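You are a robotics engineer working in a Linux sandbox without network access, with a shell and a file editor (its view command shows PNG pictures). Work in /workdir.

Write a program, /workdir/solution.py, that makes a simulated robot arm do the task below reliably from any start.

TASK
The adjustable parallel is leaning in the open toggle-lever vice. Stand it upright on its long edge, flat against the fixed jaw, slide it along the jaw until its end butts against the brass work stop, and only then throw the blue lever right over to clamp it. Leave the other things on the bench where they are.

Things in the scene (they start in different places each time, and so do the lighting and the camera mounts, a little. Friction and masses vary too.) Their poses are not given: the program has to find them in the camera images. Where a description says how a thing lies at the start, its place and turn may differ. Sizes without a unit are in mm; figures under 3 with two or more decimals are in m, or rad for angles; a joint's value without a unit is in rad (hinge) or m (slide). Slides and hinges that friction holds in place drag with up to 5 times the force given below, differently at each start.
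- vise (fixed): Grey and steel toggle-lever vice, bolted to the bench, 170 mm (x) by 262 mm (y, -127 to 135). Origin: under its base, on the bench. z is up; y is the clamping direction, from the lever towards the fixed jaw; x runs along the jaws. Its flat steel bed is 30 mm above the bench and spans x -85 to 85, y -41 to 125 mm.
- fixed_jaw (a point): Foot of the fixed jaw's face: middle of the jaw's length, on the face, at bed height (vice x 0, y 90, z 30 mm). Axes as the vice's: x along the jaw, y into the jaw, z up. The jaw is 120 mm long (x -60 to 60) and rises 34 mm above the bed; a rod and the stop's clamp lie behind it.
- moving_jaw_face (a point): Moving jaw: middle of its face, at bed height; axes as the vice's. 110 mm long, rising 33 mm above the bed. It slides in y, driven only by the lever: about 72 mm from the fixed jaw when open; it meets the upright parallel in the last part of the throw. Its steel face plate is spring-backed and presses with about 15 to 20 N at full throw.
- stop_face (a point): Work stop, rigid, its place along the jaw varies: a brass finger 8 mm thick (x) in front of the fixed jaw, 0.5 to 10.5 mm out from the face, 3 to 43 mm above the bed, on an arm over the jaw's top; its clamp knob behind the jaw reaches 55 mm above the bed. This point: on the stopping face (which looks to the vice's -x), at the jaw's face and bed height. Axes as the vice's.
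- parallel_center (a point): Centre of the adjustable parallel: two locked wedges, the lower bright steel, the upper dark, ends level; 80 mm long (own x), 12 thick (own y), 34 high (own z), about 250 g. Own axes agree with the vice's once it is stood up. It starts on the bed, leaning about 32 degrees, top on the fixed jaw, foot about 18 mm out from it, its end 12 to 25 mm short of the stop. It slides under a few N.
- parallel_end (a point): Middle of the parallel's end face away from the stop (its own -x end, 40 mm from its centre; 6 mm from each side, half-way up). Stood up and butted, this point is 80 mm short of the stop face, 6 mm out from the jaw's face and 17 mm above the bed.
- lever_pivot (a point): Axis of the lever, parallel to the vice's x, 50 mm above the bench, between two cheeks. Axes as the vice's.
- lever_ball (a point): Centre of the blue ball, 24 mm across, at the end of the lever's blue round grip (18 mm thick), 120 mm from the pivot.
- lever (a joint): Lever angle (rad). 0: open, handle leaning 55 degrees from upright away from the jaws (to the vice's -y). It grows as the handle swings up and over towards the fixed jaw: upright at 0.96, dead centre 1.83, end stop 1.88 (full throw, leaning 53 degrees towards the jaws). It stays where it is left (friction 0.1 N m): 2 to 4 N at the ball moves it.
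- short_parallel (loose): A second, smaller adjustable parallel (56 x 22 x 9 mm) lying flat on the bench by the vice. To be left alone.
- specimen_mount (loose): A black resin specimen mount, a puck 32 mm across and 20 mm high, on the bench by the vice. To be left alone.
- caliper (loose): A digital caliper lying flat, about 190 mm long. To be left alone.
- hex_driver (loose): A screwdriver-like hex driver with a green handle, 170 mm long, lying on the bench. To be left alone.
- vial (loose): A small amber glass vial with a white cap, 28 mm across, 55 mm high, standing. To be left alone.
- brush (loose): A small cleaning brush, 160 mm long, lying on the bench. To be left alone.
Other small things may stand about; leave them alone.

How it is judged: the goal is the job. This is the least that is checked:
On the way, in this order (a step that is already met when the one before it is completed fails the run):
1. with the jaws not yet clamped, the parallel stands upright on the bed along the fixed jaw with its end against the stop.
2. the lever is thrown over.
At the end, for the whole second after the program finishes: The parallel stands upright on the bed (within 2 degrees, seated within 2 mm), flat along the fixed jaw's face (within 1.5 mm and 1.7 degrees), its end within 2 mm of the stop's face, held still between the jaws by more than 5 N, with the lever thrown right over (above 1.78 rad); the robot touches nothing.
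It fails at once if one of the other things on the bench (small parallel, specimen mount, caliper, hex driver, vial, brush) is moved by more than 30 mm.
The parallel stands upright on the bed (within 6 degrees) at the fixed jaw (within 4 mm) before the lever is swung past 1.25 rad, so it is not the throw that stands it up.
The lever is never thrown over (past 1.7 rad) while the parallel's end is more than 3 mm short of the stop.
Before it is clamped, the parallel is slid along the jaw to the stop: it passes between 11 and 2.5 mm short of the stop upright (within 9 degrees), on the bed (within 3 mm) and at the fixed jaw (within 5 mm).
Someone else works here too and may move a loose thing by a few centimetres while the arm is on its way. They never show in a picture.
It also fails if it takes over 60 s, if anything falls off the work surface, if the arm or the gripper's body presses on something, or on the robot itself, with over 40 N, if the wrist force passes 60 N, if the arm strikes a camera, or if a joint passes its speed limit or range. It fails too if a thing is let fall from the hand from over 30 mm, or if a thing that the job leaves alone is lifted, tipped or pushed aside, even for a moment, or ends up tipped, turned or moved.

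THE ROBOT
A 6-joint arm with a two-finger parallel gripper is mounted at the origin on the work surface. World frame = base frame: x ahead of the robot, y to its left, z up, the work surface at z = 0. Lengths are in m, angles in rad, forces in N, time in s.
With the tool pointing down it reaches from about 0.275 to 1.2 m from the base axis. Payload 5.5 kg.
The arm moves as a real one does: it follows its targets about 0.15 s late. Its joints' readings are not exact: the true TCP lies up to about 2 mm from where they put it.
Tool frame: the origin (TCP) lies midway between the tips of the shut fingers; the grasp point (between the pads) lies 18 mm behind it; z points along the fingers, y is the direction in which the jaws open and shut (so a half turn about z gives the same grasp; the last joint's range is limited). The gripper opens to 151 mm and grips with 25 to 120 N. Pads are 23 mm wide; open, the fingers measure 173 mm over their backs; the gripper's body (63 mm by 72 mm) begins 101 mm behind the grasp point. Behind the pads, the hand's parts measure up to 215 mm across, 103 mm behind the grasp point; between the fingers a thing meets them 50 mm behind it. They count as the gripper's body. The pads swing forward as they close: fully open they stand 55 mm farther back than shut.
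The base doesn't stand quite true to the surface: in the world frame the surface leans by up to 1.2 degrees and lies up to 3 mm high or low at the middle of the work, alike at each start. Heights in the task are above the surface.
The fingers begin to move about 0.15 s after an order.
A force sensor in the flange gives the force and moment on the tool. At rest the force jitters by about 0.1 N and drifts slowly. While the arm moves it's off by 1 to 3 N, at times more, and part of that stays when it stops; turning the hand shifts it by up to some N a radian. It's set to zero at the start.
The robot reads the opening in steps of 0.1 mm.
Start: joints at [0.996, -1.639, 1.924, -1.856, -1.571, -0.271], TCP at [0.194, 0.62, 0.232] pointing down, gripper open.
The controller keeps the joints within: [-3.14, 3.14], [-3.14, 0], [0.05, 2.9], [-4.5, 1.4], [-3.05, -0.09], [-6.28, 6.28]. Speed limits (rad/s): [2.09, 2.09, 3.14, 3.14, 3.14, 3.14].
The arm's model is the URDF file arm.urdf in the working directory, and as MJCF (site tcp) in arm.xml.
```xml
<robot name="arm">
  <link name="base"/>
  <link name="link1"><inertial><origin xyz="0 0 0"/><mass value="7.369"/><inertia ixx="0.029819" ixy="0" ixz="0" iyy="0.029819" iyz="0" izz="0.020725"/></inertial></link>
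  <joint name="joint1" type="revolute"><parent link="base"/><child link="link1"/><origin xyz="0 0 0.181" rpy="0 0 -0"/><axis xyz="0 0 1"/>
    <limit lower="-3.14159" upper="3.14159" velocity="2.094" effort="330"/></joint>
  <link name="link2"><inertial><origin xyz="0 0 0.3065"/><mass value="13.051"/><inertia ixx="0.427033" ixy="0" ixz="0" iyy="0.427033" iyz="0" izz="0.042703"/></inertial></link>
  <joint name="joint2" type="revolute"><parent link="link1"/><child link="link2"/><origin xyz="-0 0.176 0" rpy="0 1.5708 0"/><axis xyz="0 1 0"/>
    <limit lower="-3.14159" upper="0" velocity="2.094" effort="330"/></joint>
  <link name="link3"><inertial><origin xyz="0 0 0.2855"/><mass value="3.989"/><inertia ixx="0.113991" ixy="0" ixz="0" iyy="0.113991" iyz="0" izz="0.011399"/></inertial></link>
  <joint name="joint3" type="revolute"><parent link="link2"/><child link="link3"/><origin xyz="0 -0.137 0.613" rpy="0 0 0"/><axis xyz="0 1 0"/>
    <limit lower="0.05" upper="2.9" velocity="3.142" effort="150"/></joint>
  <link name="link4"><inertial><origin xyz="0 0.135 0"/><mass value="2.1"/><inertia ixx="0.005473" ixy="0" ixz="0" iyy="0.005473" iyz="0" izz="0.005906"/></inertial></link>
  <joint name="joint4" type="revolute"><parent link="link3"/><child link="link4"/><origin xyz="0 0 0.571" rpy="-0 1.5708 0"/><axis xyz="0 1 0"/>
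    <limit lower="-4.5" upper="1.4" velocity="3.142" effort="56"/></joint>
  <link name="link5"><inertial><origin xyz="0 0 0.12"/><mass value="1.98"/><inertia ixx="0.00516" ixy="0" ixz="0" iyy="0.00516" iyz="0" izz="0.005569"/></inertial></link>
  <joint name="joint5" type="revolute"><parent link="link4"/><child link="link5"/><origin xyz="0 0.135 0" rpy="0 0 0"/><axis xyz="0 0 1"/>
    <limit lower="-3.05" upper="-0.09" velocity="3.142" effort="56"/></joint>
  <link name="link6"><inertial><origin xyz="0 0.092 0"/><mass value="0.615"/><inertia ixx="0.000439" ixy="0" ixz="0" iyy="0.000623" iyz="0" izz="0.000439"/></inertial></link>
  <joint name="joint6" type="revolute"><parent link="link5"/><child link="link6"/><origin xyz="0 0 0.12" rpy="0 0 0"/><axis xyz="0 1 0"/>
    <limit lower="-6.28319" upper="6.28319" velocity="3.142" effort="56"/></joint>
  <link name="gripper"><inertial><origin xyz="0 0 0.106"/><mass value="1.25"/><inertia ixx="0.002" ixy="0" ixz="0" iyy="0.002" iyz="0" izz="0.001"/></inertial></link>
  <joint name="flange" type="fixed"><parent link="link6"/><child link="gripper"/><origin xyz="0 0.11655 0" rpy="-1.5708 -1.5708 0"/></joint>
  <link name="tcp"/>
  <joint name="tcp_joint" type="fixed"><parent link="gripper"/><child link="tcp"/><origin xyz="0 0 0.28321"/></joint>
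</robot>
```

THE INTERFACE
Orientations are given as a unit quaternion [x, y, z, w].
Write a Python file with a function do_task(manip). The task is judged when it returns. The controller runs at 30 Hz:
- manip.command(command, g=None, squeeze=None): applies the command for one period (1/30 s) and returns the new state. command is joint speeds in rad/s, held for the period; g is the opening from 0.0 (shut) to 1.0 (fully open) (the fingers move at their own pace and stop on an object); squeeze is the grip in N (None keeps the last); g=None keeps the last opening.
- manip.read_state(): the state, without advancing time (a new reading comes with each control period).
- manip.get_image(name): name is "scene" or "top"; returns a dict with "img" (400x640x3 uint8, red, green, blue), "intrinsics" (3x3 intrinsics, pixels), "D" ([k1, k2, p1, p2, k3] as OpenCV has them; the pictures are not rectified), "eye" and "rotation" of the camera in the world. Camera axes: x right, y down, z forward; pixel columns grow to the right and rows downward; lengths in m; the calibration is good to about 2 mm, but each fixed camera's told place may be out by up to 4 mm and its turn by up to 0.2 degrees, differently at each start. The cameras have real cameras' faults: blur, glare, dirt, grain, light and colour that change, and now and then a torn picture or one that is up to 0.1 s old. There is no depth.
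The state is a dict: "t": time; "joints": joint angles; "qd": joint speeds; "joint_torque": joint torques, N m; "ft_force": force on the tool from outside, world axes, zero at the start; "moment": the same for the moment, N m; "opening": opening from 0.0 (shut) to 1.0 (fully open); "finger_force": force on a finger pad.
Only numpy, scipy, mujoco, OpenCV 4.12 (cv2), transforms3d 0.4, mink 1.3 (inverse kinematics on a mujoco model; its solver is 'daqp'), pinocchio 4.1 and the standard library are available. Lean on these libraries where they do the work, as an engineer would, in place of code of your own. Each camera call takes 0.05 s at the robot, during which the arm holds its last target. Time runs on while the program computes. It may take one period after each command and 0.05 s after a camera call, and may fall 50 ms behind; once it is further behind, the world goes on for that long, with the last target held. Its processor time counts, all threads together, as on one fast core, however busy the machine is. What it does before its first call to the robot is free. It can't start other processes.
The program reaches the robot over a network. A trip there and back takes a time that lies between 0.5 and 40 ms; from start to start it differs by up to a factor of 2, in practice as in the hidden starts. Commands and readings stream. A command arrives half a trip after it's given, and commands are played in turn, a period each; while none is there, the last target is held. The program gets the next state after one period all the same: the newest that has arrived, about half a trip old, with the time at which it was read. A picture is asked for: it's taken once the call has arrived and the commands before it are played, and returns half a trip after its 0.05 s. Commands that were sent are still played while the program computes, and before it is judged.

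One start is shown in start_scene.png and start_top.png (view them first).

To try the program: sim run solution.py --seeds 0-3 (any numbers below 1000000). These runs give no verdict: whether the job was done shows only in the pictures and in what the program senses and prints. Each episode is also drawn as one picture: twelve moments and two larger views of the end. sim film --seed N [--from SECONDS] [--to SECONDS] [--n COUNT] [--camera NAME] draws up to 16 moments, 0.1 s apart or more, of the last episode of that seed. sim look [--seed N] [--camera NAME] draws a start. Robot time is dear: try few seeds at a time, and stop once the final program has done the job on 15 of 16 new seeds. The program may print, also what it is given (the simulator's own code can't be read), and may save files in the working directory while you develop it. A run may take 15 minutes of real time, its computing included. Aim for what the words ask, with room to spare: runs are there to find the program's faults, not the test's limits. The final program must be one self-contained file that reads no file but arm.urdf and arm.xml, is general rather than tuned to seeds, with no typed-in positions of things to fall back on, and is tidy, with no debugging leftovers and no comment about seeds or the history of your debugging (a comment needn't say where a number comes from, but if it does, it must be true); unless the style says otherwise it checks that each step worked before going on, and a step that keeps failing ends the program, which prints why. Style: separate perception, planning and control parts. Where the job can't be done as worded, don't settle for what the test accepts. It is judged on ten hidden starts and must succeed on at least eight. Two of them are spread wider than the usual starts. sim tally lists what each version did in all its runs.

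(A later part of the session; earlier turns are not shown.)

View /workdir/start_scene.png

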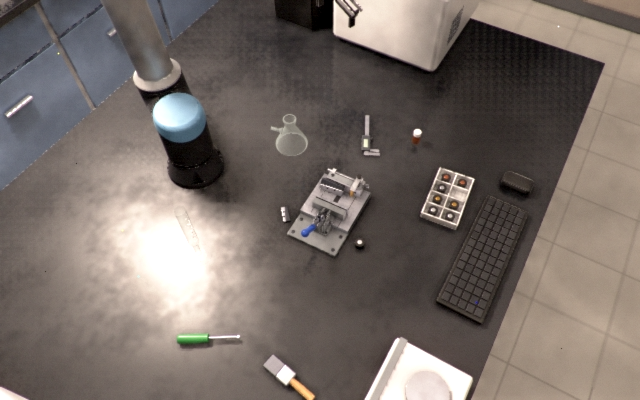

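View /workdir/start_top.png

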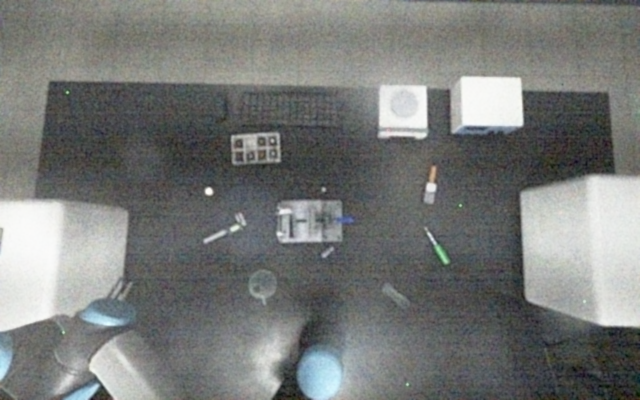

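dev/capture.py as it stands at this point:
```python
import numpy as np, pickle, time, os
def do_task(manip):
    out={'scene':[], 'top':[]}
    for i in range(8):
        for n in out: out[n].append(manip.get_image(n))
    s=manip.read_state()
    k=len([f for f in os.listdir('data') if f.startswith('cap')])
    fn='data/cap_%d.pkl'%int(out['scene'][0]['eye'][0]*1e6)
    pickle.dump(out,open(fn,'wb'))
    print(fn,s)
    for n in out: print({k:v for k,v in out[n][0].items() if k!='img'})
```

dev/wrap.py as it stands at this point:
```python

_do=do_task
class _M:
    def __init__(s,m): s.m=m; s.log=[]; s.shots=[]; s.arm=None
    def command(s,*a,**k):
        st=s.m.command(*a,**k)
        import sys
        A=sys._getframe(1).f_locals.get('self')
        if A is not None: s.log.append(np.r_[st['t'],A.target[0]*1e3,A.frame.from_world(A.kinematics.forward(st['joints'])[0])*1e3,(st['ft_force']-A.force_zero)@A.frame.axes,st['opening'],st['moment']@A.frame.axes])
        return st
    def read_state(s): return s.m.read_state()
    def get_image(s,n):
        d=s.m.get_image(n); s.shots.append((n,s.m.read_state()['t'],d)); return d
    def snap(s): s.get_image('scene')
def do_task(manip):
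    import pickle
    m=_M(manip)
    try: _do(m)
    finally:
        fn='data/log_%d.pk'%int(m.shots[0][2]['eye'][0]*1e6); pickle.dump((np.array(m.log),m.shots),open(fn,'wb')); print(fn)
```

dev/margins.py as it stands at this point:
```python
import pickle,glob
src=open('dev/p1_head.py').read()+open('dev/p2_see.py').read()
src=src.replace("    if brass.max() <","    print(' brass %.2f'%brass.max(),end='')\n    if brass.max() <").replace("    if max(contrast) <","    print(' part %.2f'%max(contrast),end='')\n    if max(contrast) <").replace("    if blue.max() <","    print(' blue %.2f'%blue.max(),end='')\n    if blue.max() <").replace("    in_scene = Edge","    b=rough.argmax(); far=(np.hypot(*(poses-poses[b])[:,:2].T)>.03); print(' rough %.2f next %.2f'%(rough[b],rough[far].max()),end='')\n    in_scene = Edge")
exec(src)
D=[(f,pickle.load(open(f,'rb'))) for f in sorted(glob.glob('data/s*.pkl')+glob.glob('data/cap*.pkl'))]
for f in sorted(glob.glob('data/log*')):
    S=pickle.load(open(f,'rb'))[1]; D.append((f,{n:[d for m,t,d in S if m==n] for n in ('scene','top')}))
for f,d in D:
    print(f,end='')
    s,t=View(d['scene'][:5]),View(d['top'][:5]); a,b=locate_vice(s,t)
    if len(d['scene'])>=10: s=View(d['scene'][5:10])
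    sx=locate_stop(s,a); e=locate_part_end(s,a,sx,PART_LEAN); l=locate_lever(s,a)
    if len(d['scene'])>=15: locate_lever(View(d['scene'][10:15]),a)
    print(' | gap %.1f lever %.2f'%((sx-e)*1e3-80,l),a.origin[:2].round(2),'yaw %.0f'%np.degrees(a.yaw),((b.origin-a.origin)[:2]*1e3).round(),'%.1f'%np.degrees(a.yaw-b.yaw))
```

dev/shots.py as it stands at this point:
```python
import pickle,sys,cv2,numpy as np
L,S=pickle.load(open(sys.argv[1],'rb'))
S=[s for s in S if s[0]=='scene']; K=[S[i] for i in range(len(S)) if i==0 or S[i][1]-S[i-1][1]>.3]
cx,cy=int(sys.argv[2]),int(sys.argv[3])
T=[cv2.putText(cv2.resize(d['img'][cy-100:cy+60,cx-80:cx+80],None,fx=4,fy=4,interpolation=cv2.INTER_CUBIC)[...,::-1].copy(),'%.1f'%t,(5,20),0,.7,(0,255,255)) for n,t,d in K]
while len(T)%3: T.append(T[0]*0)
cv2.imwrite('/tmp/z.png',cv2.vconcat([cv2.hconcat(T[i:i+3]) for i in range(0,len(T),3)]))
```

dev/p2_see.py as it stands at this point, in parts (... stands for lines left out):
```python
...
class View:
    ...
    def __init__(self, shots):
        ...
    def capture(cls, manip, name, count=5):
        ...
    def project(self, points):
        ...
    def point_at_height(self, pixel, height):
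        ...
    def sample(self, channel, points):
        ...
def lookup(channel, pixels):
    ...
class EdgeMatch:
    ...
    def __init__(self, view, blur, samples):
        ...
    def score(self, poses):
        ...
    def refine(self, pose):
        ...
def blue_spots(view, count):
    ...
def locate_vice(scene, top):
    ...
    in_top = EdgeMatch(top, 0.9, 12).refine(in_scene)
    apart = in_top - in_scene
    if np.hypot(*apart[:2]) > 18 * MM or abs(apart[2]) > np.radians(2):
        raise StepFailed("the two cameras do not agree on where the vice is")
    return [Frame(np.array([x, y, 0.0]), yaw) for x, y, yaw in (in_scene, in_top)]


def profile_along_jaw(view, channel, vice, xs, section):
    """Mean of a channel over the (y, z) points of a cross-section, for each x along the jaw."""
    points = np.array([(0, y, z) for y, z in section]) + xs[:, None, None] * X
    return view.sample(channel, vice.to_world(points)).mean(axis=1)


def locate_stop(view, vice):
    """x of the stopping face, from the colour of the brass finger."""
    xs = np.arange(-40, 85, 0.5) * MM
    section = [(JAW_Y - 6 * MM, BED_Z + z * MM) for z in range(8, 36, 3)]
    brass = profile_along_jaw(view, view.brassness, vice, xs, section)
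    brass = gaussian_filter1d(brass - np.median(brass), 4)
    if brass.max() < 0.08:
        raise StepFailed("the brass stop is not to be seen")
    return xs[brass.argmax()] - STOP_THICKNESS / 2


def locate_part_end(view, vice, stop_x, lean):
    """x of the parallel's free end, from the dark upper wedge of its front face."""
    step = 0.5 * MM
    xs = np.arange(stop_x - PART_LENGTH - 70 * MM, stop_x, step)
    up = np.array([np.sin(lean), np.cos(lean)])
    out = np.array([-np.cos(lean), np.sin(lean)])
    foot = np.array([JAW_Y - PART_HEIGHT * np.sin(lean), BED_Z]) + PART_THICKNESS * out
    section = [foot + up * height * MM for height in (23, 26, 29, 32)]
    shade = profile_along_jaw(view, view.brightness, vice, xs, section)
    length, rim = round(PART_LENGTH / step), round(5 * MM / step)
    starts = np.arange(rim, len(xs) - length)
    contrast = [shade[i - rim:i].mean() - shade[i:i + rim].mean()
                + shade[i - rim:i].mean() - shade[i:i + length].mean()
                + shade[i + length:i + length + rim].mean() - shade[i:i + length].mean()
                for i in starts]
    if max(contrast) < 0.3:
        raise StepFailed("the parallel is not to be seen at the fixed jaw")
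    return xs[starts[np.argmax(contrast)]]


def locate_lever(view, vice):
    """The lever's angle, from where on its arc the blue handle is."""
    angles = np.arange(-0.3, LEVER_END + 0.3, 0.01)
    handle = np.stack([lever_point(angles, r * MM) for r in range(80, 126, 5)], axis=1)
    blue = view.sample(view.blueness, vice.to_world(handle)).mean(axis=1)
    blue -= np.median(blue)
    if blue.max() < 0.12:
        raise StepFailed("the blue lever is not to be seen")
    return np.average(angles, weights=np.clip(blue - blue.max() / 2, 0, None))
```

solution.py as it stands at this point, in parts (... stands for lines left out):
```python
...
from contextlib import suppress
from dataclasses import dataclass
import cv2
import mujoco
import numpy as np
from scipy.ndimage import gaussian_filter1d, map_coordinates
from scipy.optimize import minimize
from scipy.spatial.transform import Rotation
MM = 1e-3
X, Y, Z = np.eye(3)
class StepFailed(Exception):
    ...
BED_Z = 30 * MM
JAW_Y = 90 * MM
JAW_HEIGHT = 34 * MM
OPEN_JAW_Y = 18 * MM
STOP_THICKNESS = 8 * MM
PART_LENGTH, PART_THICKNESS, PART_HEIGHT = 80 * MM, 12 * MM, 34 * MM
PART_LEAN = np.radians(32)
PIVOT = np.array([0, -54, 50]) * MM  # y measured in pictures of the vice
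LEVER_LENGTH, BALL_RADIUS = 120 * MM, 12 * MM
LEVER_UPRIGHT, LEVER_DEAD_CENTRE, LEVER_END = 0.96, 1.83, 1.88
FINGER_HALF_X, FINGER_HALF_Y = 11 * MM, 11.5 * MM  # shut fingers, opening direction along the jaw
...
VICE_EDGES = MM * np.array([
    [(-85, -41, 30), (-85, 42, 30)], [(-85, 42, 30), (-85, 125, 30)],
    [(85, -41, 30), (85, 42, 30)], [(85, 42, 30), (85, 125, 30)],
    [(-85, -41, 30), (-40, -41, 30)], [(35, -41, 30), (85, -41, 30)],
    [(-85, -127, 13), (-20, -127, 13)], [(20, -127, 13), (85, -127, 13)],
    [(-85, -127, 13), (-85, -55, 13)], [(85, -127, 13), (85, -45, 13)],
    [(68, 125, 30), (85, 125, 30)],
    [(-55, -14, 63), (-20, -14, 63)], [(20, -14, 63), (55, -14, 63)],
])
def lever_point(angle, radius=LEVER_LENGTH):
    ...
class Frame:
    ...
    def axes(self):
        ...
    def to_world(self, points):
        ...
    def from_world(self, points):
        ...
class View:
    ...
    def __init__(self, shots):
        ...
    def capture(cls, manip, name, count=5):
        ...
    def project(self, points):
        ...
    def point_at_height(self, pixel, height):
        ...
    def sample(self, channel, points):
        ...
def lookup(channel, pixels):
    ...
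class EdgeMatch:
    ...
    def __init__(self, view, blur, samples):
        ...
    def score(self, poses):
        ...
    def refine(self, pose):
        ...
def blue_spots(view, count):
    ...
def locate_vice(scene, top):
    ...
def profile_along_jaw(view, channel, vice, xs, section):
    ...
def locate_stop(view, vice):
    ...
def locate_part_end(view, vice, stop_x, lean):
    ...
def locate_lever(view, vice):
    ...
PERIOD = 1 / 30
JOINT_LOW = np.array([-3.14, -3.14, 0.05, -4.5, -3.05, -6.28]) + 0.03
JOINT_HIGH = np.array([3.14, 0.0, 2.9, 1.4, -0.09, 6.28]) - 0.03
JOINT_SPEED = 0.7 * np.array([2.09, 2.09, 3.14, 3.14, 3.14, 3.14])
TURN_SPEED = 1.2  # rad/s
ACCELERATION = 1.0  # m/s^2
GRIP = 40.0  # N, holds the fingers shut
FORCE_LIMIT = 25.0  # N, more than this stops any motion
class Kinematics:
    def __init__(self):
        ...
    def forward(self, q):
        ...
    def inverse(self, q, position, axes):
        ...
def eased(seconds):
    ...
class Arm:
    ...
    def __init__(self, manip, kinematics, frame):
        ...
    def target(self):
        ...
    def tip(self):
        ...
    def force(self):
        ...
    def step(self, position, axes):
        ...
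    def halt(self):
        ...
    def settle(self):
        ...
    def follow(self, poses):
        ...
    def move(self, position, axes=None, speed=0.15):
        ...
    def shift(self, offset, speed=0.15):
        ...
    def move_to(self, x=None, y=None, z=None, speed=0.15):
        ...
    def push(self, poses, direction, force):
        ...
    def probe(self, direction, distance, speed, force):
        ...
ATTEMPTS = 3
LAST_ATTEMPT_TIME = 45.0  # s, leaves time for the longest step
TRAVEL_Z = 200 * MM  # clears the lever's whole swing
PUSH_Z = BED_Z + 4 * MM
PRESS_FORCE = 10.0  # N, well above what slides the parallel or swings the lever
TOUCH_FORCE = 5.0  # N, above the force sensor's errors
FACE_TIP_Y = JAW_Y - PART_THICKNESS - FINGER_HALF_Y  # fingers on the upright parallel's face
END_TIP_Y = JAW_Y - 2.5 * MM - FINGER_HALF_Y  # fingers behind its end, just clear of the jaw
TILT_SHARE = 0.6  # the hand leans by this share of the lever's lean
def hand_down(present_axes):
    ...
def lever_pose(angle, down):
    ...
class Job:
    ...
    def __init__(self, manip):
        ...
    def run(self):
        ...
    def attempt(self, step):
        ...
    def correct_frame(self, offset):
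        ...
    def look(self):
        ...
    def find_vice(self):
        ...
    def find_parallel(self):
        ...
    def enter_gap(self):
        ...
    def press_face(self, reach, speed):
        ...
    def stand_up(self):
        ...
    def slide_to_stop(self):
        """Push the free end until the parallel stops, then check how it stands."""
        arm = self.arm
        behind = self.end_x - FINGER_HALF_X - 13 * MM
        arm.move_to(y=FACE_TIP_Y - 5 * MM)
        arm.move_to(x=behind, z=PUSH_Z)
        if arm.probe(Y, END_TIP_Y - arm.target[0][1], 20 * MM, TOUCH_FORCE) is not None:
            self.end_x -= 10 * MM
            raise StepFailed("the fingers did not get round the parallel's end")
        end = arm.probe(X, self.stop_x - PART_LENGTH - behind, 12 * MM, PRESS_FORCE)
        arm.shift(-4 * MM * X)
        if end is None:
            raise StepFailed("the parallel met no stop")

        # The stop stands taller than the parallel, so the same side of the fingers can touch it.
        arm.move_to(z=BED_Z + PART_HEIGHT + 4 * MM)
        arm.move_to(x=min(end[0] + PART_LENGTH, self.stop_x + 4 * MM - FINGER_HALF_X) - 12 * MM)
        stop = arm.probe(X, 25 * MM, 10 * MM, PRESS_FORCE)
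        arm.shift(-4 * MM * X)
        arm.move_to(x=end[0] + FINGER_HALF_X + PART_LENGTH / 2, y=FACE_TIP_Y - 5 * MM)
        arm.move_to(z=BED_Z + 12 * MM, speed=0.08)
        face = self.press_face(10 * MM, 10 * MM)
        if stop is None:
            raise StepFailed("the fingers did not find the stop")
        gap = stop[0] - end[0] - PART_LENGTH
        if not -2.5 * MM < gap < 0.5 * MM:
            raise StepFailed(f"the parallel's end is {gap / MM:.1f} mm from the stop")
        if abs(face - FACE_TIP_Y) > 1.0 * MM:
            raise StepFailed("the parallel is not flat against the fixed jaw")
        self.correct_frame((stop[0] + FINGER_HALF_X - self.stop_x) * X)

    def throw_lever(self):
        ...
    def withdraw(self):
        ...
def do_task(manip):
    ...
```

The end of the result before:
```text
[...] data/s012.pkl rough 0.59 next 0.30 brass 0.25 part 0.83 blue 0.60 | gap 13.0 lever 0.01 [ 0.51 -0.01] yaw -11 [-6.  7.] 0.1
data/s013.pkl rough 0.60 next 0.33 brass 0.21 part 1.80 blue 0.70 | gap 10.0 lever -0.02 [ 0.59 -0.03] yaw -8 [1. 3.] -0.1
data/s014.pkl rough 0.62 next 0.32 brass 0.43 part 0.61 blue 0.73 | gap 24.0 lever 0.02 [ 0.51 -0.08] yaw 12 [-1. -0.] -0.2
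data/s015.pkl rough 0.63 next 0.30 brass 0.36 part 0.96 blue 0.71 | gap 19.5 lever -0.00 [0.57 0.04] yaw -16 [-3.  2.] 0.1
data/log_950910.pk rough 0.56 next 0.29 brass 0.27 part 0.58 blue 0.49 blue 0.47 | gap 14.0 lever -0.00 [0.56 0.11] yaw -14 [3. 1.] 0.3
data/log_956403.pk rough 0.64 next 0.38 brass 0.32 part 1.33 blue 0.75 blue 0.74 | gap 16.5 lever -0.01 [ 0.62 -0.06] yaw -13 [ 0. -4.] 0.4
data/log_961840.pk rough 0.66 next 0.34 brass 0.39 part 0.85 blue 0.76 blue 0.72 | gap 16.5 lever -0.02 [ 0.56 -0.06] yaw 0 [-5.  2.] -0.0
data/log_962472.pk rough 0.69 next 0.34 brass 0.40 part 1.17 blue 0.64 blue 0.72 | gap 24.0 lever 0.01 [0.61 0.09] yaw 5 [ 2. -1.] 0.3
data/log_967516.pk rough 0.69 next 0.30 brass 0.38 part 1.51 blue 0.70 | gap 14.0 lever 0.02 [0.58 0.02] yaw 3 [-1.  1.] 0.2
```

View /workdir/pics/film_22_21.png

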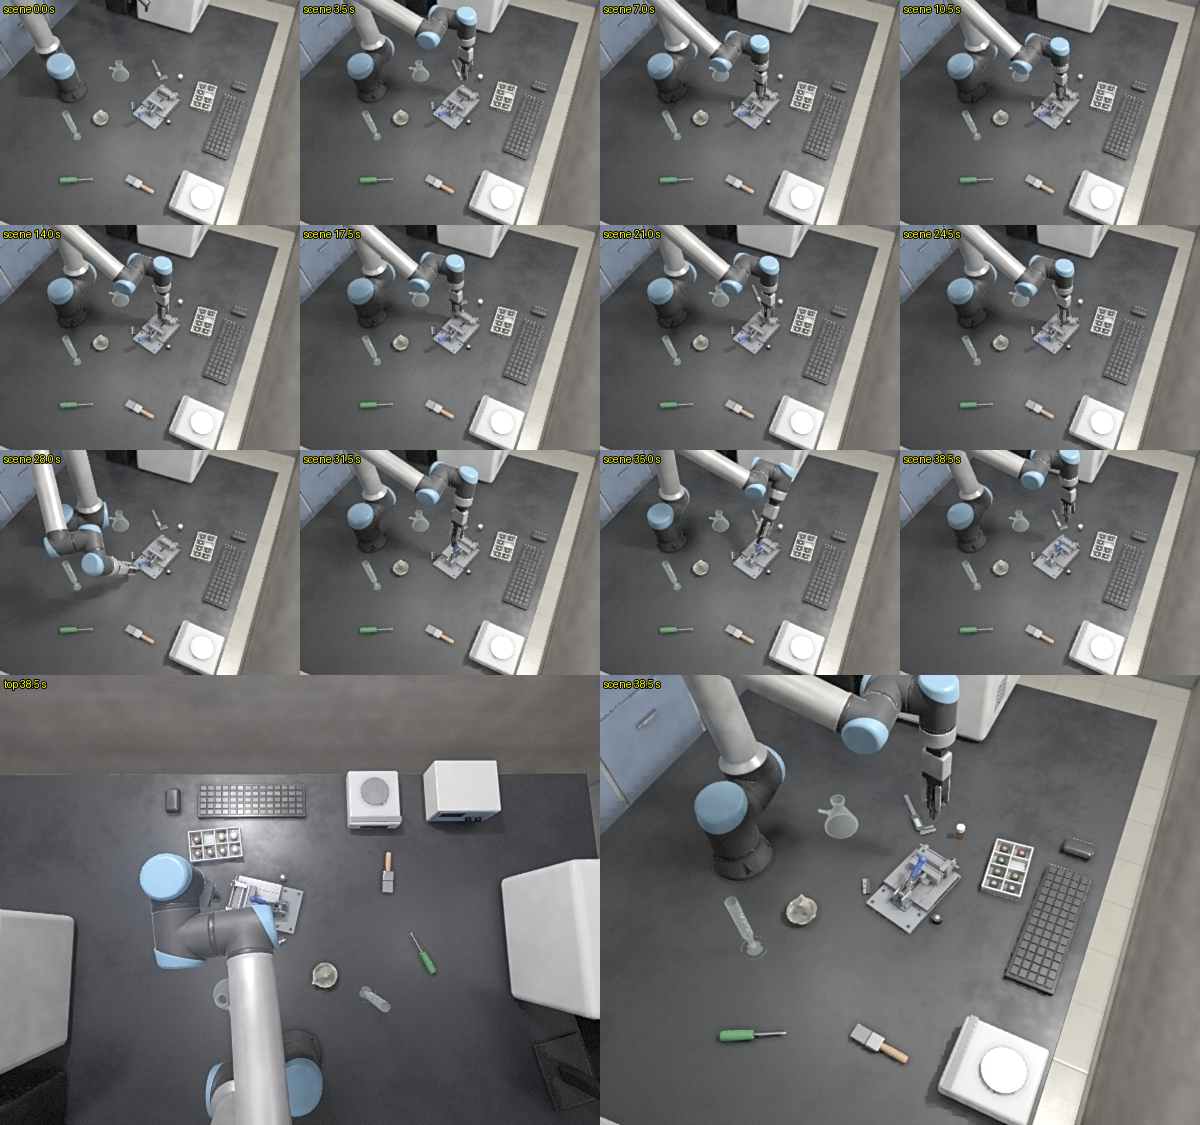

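```bash
cd /workdir; python - <<'E'
s=open('dev/run.py').read()
s=s.replace("""        # The stop stands taller""","""        for h in (12,18,24,30,4,8):
            arm.move_to(x=end[0]-.005); arm.move_to(z=BED_Z+h*MM); c=arm.probe(X,.015,.008,10); print(h,'%.2f'%((c[0]-end[0])*1e3)); arm.move_to(x=end[0]-.005)
        self.look(); raise SystemExit
        # The stop stands taller""").replace("    try: _do(m)\n","    try: _do(m)\n    except SystemExit: pass\n")
open('dev/exp2.py','w').write(s)
E
sim run dev/exp2.py --seeds 1; cat > dev/o2.py <<'E'
import pickle,sys
exec(open('dev/p1_head.py').read()+open('dev/p2_see.py').read())
S=pickle.load(open(sys.argv[1],'rb'))[1]; d={n:[d for m,t,d in S if m==n] for n in ('scene','top')}
a,b=locate_vice(View(d['scene'][:5]),View(d['top'][:5])); T=[]
for k in (5,10):
    s=View(d['scene'][k:k+5]); x,z=np.meshgrid(np.arange(-90,80,.125),np.arange(90,20,-.125))
    uv=s.project(a.to_world(np.dstack([x,x*0+79,z])*MM)).astype(np.float32)
    im=cv2.remap(s.image*1.6,uv[...,0],uv[...,1],cv2.INTER_CUBIC).clip(0,255).astype(np.uint8)[...,::-1].copy()
    for v in range(-80,80,10): cv2.line(im,((v+90)*8,530),((v+90)*8,560),(0,0,255)); cv2.putText(im,str(v),((v+90)*8,545),0,.5,(0,0,255))
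    T.append(im); sx=locate_stop(s,a); print(sx,locate_part_end(s,a,sx,PART_LEAN*(k==5)))
cv2.imwrite('/tmp/z.png',cv2.vconcat(T))
E
python dev/o2.py data/log_950517.pk
```

View /tmp/z.png

```text
seed 1: ran (33.6 s, 0.06 s of it while the program computed)
  peaks (forces smoothed over 0.04 s; joint_speed as a share of its limit): {'wrist_N': 24.18, 'joint_speed': 0.39}
  printed:
    DBG face 61.99443305578136 62.038315524565654 Frame(origin=array([ 0.64962867,  0.09800786, -0.003124  ]), yaw=np.float64(0.2689863320596251))
    12 0.05
    18 0.20
    24 0.25
    30 0.58
    4 -0.13
    8 -0.14
    data/log_950517.pk
seed 1 drawn, picture: /workdir/pics/film_24_1.png
1 run
0.031000000000000003 -0.06599999999999996
0.031000000000000003 -0.057499999999999954
```

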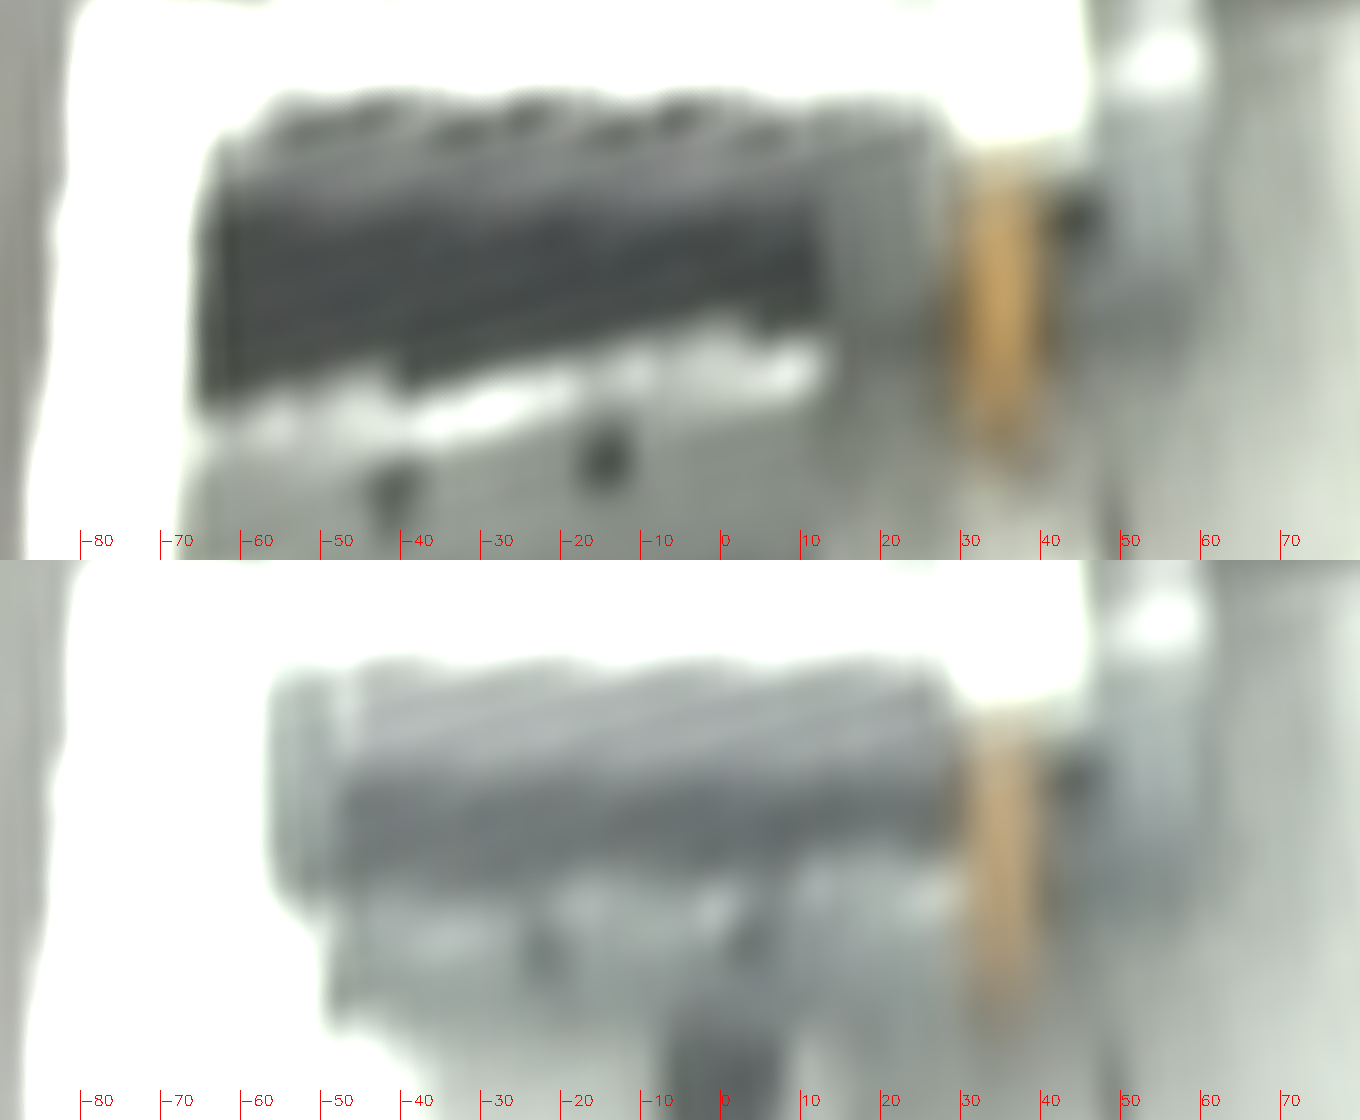

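```bash
cd /workdir; rm data/log_950517.pk data/log_967516.pk; sed -i 's/range(8)/range(5)/' dev/capture.py; sim run dev/capture.py --seeds 100-123 >/dev/null; python dev/margins.py | grep -v 'data/s0\|log'; cat > dev/var.py <<'E'
import pickle,glob
exec(open('dev/p1_head.py').read()+open('dev/p2_see.py').read())
def f(view,vice,stop_x,hs,agg):
    lean=PART_LEAN; step=.5*MM
    xs = np.arange(stop_x - PART_LENGTH - 70 * MM, stop_x, step)
    up = np.array([np.sin(lean), np.cos(lean)]); out = np.array([-np.cos(lean), np.sin(lean)])
    foot = np.array([JAW_Y - PART_HEIGHT * np.sin(lean), BED_Z]) + PART_THICKNESS * out
    shade=agg([profile_along_jaw(view, view.brightness, vice, xs, [foot+up*h*MM]) for h in hs],0)
    length, rim = 160,10
    starts = np.arange(rim, len(xs) - length)
    c=np.array([shade[i - rim:i].mean() - shade[i:i + rim].mean()+ shade[i - rim:i].mean() - shade[i:i + length].mean()+ shade[i + length:i + length + rim].mean() - shade[i:i + length].mean() for i in starts])
    k=c.argmax(); return '%5.1f %.2f/%.2f'%((stop_x-xs[starts[k]])*1e3-80,c[k],c[abs(np.arange(len(c))-k)>16].max())
for fn in sorted(glob.glob('data/s*.pkl')+glob.glob('data/cap*.pkl')):
    d=pickle.load(open(fn,'rb')); s,t=View(d['scene'][:5]),View(d['top'][:5]); a,b=locate_vice(s,t); sx=locate_stop(s,a)
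    print(fn[5:15],*[f(s,a,sx,h,g) for h,g in [((23,26,29,32),np.mean),((21,24,27,30,33),np.min),((20,22,24,26),np.mean)]],sep=' | ')
E
python dev/var.py
```

```text
data/cap_942525.pkl rough 0.61 next 0.31 brass 0.30 part 2.38 blue 0.64 | gap 18.5 lever -0.03 [0.64 0.02] yaw -1 [ 1. -2.] -0.7
data/cap_946062.pkl rough 0.47 next 0.31 brass 0.30 part 0.05
cap_942525 |  18.5 2.38/1.04 |  19.5 2.40/1.01 |  17.0 2.62/1.23
cap_946062 |  -0.0 0.05/0.03 |  -0.0 0.08/0.03 |  65.0 0.05/0.02
cap_947271 |  13.0 0.74/0.65 |  12.5 0.75/0.58 |  13.5 0.85/0.70
cap_948597 |  19.5 0.92/0.69 |  20.0 0.95/0.68 |  18.5 1.06/0.81
cap_952100 |  15.5 1.36/0.55 |  16.0 1.41/0.60 |  15.5 1.50/0.65
cap_952538 |  17.0 1.12/0.06 |  17.0 0.96/0.11 |  18.5 1.02/0.16
cap_955920 |  22.5 0.61/0.08 |  22.5 0.64/0.12 |  23.5 0.65/0.11
cap_960796 |  12.5 0.48/0.03 |  12.5 0.43/0.03 |  14.0 0.53/-0.04
cap_962314 |  21.5 0.65/0.57 |  21.0 0.68/0.51 |  30.5 0.67/0.54
cap_962771 |  17.0 1.17/0.17 |  17.0 1.05/0.31 |  18.0 1.29/0.34
cap_963963 |  11.0 0.72/0.53 |  11.5 0.74/0.49 |  24.5 0.70/0.66
cap_964368 |  22.5 0.80/0.14 |  22.0 0.63/0.14 |  24.0 0.86/0.11
cap_965158 |  17.0 0.88/0.59 |  17.5 0.92/0.48 |  18.5 0.75/0.65
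cap_965367 |  17.5 0.58/0.48 |  17.5 0.56/0.40 |  25.5 0.62/0.43
cap_967168 |  50.5 0.19/0.17 |  55.5 0.24/0.20 |  48.5 0.35/0.29
cap_967603 |  21.0 1.49/0.50 |  21.5 1.41/0.44 |  22.0 1.29/0.21
cap_967957 |  12.5 1.27/0.83 |  13.5 1.20/0.81 |  14.0 0.94/0.92
cap_971858 |  38.0 0.21/0.15 |  38.0 0.23/0.15 |  38.0 0.29/0.20
cap_975904 |  17.0 0.26/0.13 |  16.5 0.17/0.14 |  19.0 0.39/-0.05
cap_976355 |  18.0 2.29/1.11 |  18.0 2.48/1.14 |  18.0 2.04/1.19
cap_978739 |  18.0 1.16/0.75 |  20.5 1.11/0.64 |  17.5 1.18/0.84
cap_978771 |  24.0 0.97/0.19 |  23.5 0.89/0.13 |  25.0 0.85/0.01
cap_979336 |  15.5 0.63/0.47 |  15.5 0.49/0.41 |  16.5 0.78/0.52
cap_979443 |  11.0 0.76/0.38 |  11.0 0.84/0.19 |  12.5 0.59/0.41
s000.pkl |  16.0 1.24/0.58 |  16.5 1.22/0.56 |  16.5 1.13/0.72
s001.pkl |  16.5 1.97/0.94 |  16.5 2.06/0.94 |  16.5 1.76/1.01
s002.pkl |  20.5 2.24/0.21 |  20.5 2.19/0.19 |  21.0 2.26/0.47
s003.pkl |  14.0 1.32/0.15 |  14.0 1.29/0.13 |  14.5 1.22/0.29
s004.pkl |  14.0 0.80/0.64 |  13.5 0.75/0.58 |  20.0 0.82/0.35
s005.pkl |  23.5 2.02/1.34 |  23.0 2.13/1.37 |  23.5 2.35/1.76
s006.pkl |  15.0 1.20/0.83 |  14.5 1.10/0.84 |  16.0 1.31/0.90
s007.pkl |  14.5 0.51/0.14 |  14.0 0.52/0.16 |  16.0 0.58/0.18
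s008.pkl |  22.0 0.82/0.49 |  22.0 0.83/0.44 |  25.0 0.61/0.49
s009.pkl |  21.5 2.36/1.22 |  21.5 2.58/1.07 |  21.5 2.31/1.42
s010.pkl |  17.5 1.62/0.47 |  17.5 1.54/0.28 |  18.5 1.65/0.59
s011.pkl |  11.5 0.34/-0.05 |  10.0 0.21/-0.04 |  13.0 0.44/0.08
s012.pkl |  13.0 0.83/0.13 |  13.0 0.75/0.12 |  14.0 0.83/0.00
s013.pkl |  10.0 1.80/0.27 |  10.0 1.69/0.33 |  10.5 1.88/0.36
s014.pkl |  24.0 0.61/0.04 |  25.0 0.57/0.09 |  24.0 0.75/0.22
s015.pkl |  19.5 0.96/0.19 |  19.5 0.81/0.19 |  20.0 0.96/0.12
Traceback (most recent call last):
  File "/workdir/dev/margins.py", line 12, in <module>
    sx=locate_stop(s,a); e=locate_part_end(s,a,sx,PART_LEAN); l=locate_lever(s,a)
                           ~~~~~~~~~~~~~~~^^^^^^^^^^^^^^^^^^
  File "<string>", line 230, in locate_part_end
StepFailed: the parallel is not to be seen at the fixed jaw
```

```bash
cd /workdir; cat > dev/o3.py <<'E'
import pickle,sys,glob
exec(open('dev/p1_head.py').read()+open('dev/p2_see.py').read())
T=[]
for fn in sorted(glob.glob('data/s*.pkl')+glob.glob('data/cap*.pkl')):
    d=pickle.load(open(fn,'rb')); s=View(d['scene'][:5]); a,b=locate_vice(s,View(d['top'][:5]))
    x,h=np.meshgrid(np.arange(-110,70,.5),np.arange(55,-15,-.5)); L=PART_LEAN
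    uv=s.project(a.to_world(np.dstack([x,61.8+h*np.sin(L),36.4+h*np.cos(L)])*MM)).astype(np.float32)
    im=cv2.remap(s.image,uv[...,0],uv[...,1],cv2.INTER_CUBIC).clip(0,255).astype(np.uint8)[...,::-1].copy()
    cv2.putText(im,fn[5:15],(0,12),0,.45,(0,0,255)); T.append(im)
    for v in (0,34): cv2.line(im,(0,(55-v)*2),(10,(55-v)*2),(0,0,255))
cv2.imwrite('/tmp/z.png',cv2.vconcat([cv2.hconcat(T[i:i+5]) for i in range(0,40,5)]))
E
python dev/o3.py
```

View /tmp/z.png

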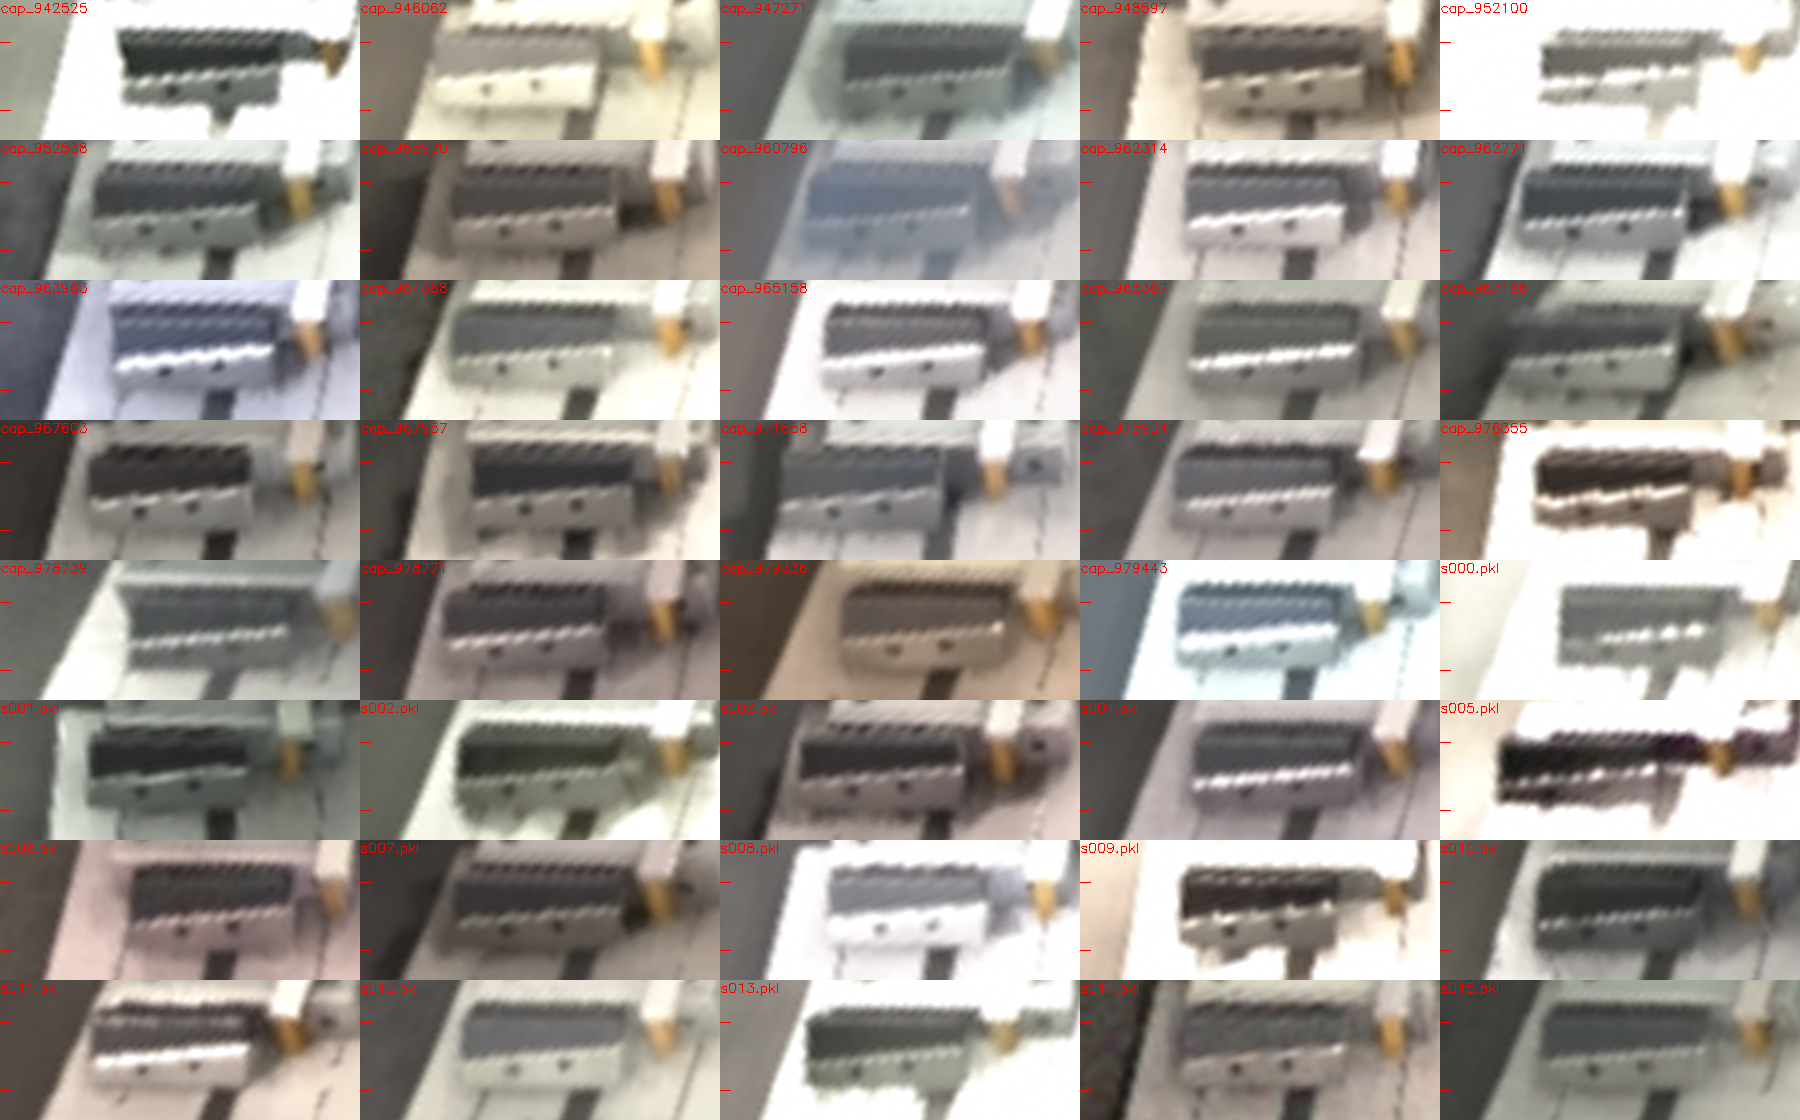

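```bash
cd /workdir; python - <<'E'
s=open('dev/p2_see.py').read()
a=s.index("def profile_along_jaw"); b=s.index("def locate_lever")
s=s[:a]+'''def locate_stop(view, vice):
    """x of the stopping face, from the colour of the brass finger."""
    xs = np.arange(-40, 85, 0.5) * MM
    column = np.array([(0, JAW_Y - 6 * MM, BED_Z + z * MM) for z in range(8, 36, 3)])
    brass = view.sample(view.brassness, vice.to_world(column + xs[:, None, None] * X)).mean(axis=1)
    brass = gaussian_filter1d(brass - np.median(brass), 4)
    if brass.max() < 0.06:
        raise StepFailed("the brass stop is not to be seen")
    return xs[brass.argmax()] - STOP_THICKNESS / 2


def locate_part_end(view, vice, stop_x):
    """x of the leaning parallel's free end.

    Its outline gets lost in shadows and against the bench, so the marks on its face are
    matched: the seam below the dark wedge, and the two dark screws.
    """
    up = np.sin(PART_LEAN) * Y + np.cos(PART_LEAN) * Z
    foot = (JAW_Y - PART_HEIGHT * np.sin(PART_LEAN)) * Y + BED_Z * Z + PART_THICKNESS * np.cross(X, up)
    ends = stop_x - PART_LENGTH - np.arange(-3, 60, 0.5) * MM
    corners = foot + ends[:, None, None] * X + np.arange(-3, 4)[:, None] * MM * up

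    def shade(marks):
        points = corners[:, :, None] + marks @ np.array([X, up])
        return view.sample(view.brightness, vice.to_world(points)).mean(axis=-1)

    seam = np.linspace(*PART_SEAM, 30)
    score = shade(seam - [0, 3 * MM]) - shade(seam + [0, 4 * MM])
    for screw in PART_SCREWS:
        score += shade(screw + np.array([(-6, 0), (6, 0)]) * MM) - shade(screw[None])
    print(' part %.2f/%.2f'%(score.max(),score[abs(ends-ends[score.max(axis=1).argmax()])>.007].max()),score.max(axis=0).argmax()-3,end='') #'DBG
    if score.max() < 0.12:
        raise StepFailed("no parallel is to be seen leaning on the fixed jaw")
    return ends[score.max(axis=1).argmax()]


'''+s[b:]
open('dev/p2_see.py','w').write(s)
s=open('dev/p1_head.py').read()
s=s.replace("PIVOT =","""# Marks on the parallel's face, as (from its free end, from its foot), measured in pictures.
PART_SEAM = np.array([(2, 15), (78, 21)]) * MM
PART_SCREWS = np.array([(26.5, 9), (53, 11)]) * MM
PIVOT =""")
open('dev/p1_head.py','w').write(s)
E
sed -i 's/,PART_LEAN)/)/' dev/margins.py; python dev/margins.py
```

```text
data/cap_942525.pkl rough 0.61 next 0.31 brass 0.30 part 1.63/1.16 1 blue 0.64 | gap 19.5 lever -0.03 [0.64 0.02] yaw -1 [ 1. -2.] -0.7
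data/cap_946062.pkl rough 0.47 next 0.31 brass 0.30 part 0.86/0.47 2 blue 0.46 | gap 23.5 lever -0.00 [0.55 0.11] yaw -0 [-15.   6.] 0.2
data/cap_947271.pkl rough 0.58 next 0.27 brass 0.19 part 0.77/0.54 0 blue 0.58 | gap 12.5 lever -0.02 [ 0.53 -0.04] yaw -10 [-7.  0.] -0.2
data/cap_948597.pkl rough 0.59 next 0.46 brass 0.38 part 1.21/0.82 1 blue 0.65 | gap 15.5 lever -0.02 [0.56 0.09] yaw 12 [-2. 16.] -0.2
data/cap_952100.pkl rough 0.51 next 0.30 brass 0.20 part 1.04/0.54 1 blue 0.58 | gap 19.5 lever -0.06 [ 0.59 -0.04] yaw -10 [0. 7.] -0.3
data/cap_952538.pkl rough 0.60 next 0.35 brass 0.37 part 1.13/0.81 1 blue 0.65 | gap 16.5 lever 0.01 [ 0.58 -0.  ] yaw 0 [10.  8.] 0.8
data/cap_955920.pkl rough 0.58 next 0.34 brass 0.31 part 1.15/0.70 1 blue 0.65 | gap 21.5 lever 0.01 [0.57 0.07] yaw 2 [-5. -7.] -0.7
data/cap_960796.pkl rough 0.47 next 0.28 brass 0.14 part 0.40/0.27 1 blue 0.43 | gap 14.0 lever 0.00 [ 0.6 -0.1] yaw -11 [2. 4.] -0.5
data/cap_962314.pkl rough 0.65 next 0.34 brass 0.36 part 1.35/0.92 2 blue 0.63 | gap 21.5 lever -0.02 [ 0.61 -0.06] yaw 5 [-1. -3.] 0.0
data/cap_962771.pkl rough 0.62 next 0.33 brass 0.31 part 1.41/0.92 0 blue 0.51 | gap 18.5 lever -0.01 [ 0.62 -0.07] yaw -5 [3. 0.] -0.0
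data/cap_963963.pkl rough 0.63 next 0.37 brass 0.44 part 1.64/1.07 1 blue 0.69 | gap 11.0 lever -0.04 [ 0.52 -0.12] yaw 5 [-2. -0.] -0.1
data/cap_964368.pkl rough 0.64 next 0.33 brass 0.42 part 1.22/0.81 2 blue 0.58 | gap 24.0 lever 0.00 [0.55 0.01] yaw -5 [1. 4.] 0.4
data/cap_965158.pkl rough 0.61 next 0.31 brass 0.35 part 1.22/0.88 1 blue 0.72 | gap 17.0 lever -0.01 [ 0.64 -0.01] yaw -6 [-5. -9.] -0.2
data/cap_965367.pkl rough 0.57 next 0.30 brass 0.29 part 1.09/0.81 1 blue 0.58 | gap 16.5 lever -0.00 [ 0.62 -0.03] yaw -12 [ 1. 10.] -0.2
data/cap_967168.pkl rough 0.59 next 0.31 brass 0.35 part 1.22/0.61 2 blue 0.60 | gap 23.5 lever 0.00 [0.51 0.16] yaw -17 [-2.  9.] -0.1
data/cap_967603.pkl rough 0.68 next 0.36 brass 0.34 part 1.51/1.02 1 blue 0.72 | gap 22.5 lever -0.02 [ 0.53 -0.  ] yaw 8 [-4. -1.] 0.1
data/cap_967957.pkl rough 0.64 next 0.33 brass 0.33 part 1.40/0.92 1 blue 0.66 | gap 12.5 lever 0.03 [ 0.62 -0.05] yaw 7 [ -3. -11.] -0.1
data/cap_971858.pkl rough 0.60 next 0.33 brass 0.30 part 0.95/0.55 0 blue 0.53 | gap 21.0 lever 0.05 [ 0.6  -0.07] yaw 11 [-5. 10.] -0.2
data/cap_975904.pkl rough 0.60 next 0.36 brass 0.33 part 1.14/0.79 1 blue 0.73 | gap 17.0 lever -0.01 [ 0.57 -0.01] yaw -13 [-7.  5.] -0.1
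data/cap_976355.pkl rough 0.56 next 0.30 brass 0.36 part 1.67/1.26 2 blue 0.66 | gap 20.0 lever -0.01 [0.58 0.06] yaw 15 [-4.  5.] -0.2
data/cap_978739.pkl rough 0.54 next 0.31 brass 0.26 part 0.79/0.74 1 blue 0.34 | gap 17.0 lever 0.01 [0.49 0.14] yaw -16 [-5. -7.] -0.1
data/cap_978771.pkl rough 0.64 next 0.36 brass 0.38 part 1.34/0.89 1 blue 0.71 | gap 25.0 lever -0.02 [ 0.55 -0.01] yaw 4 [4. 2.] 0.2
data/cap_979336.pkl rough 0.61 next 0.36 brass 0.40 part 0.91/0.61 1 blue 0.75 | gap 13.0 lever -0.01 [ 0.46 -0.08] yaw -7 [7. 1.] 0.2
data/cap_979443.pkl rough 0.64 next 0.32 brass 0.34 part 1.16/0.94 1 blue 0.58 | gap 10.0 lever -0.04 [ 0.59 -0.1 ] yaw 3 [-2.  2.] 0.1
data/s000.pkl rough 0.53 next 0.34 brass 0.19 part 0.66/0.51 2 blue 0.46 | gap 20.0 lever 0.00 [ 0.59 -0.06] yaw -17 [ 7. -1.] -0.1
data/s001.pkl rough 0.56 next 0.33 brass 0.37 part 1.37/0.87 2 blue 0.62 | gap 17.0 lever 0.02 [0.65 0.09] yaw 15 [-6.  8.] -0.2
data/s002.pkl rough 0.66 next 0.33 brass 0.30 part 1.20/0.85 2 blue 0.72 | gap 22.0 lever -0.01 [0.58 0.07] yaw -14 [ 4. -3.] -0.1
data/s003.pkl rough 0.69 next 0.30 brass 0.37 part 1.33/0.83 2 blue 0.70 | gap 14.5 lever 0.02 [0.58 0.02] yaw 3 [-1.  2.] 0.2
data/s004.pkl rough 0.66 next 0.34 brass 0.37 part 1.25/0.85 2 blue 0.70 | gap 14.0 lever -0.02 [ 0.58 -0.02] yaw -15 [ 0. -2.] 0.4
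data/s005.pkl rough 0.59 next 0.36 brass 0.33 part 1.37/1.17 1 blue 0.73 | gap 23.5 lever -0.02 [0.57 0.12] yaw -8 [-1.  3.] -0.4
data/s006.pkl rough 0.65 next 0.39 brass 0.25 part 1.44/1.08 1 blue 0.67 | gap 14.5 lever -0.01 [ 0.66 -0.11] yaw -4 [-4. -0.] -0.0
data/s007.pkl rough 0.64 next 0.33 brass 0.36 part 1.05/0.64 2 blue 0.70 | gap 16.0 lever 0.01 [0.52 0.16] yaw -9 [-1. -2.] -0.1
data/s008.pkl rough 0.62 next 0.31 brass 0.35 part 1.04/0.71 2 blue 0.50 | gap 23.0 lever -0.02 [0.53 0.07] yaw 10 [-8.  6.] 0.2
data/s009.pkl rough 0.60 next 0.32 brass 0.32 part 1.60/1.19 2 blue 0.60 | gap 24.0 lever 0.00 [ 0.65 -0.05] yaw 9 [ 5. -2.] -0.3
data/s010.pkl rough 0.62 next 0.32 brass 0.30 part 1.09/0.92 0 blue 0.63 | gap 17.5 lever -0.01 [ 0.67 -0.06] yaw -12 [-6. -2.] 0.2
data/s011.pkl rough 0.57 next 0.27 brass 0.39 part 1.48/1.04 1 blue 0.78 | gap 14.0 lever 0.00 [0.53 0.11] yaw -16 [-2.  2.] 0.5
data/s012.pkl rough 0.59 next 0.30 brass 0.25 part 1.03/0.64 1 blue 0.60 | gap 14.5 lever 0.01 [ 0.51 -0.01] yaw -11 [-6.  7.] 0.1
data/s013.pkl rough 0.60 next 0.33 brass 0.21 part 1.07/0.68 1 blue 0.70 | gap 12.5 lever -0.02 [ 0.59 -0.03] yaw -8 [1. 3.] -0.1
data/s014.pkl rough 0.62 next 0.32 brass 0.43 part 1.18/0.71 2 blue 0.73 | gap 18.0 lever 0.02 [ 0.51 -0.08] yaw 12 [-1. -0.] -0.2
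data/s015.pkl rough 0.63 next 0.30 brass 0.36 part 1.04/0.76 2 blue 0.71 | gap 20.0 lever -0.00 [0.57 0.04] yaw -16 [-3.  2.] 0.1
data/log_950910.pk rough 0.56 next 0.29 brass 0.27 part 0.57/0.43 1 blue 0.49 blue 0.47 | gap 13.5 lever -0.00 [0.56 0.11] yaw -14 [3. 1.] 0.3
data/log_956403.pk rough 0.64 next 0.38 brass 0.32 part 1.20/0.76 1 blue 0.75 blue 0.74 | gap 15.0 lever -0.01 [ 0.62 -0.06] yaw -13 [ 0. -4.] 0.4
data/log_961840.pk rough 0.66 next 0.34 brass 0.39 part 1.35/0.94 2 blue 0.76 blue 0.72 | gap 16.0 lever -0.02 [ 0.56 -0.06] yaw 0 [-5.  2.] -0.0
data/log_962472.pk rough 0.69 next 0.34 brass 0.40 part 1.59/1.05 1 blue 0.64 blue 0.72 | gap 24.0 lever 0.01 [0.61 0.09] yaw 5 [ 2. -1.] 0.3
```

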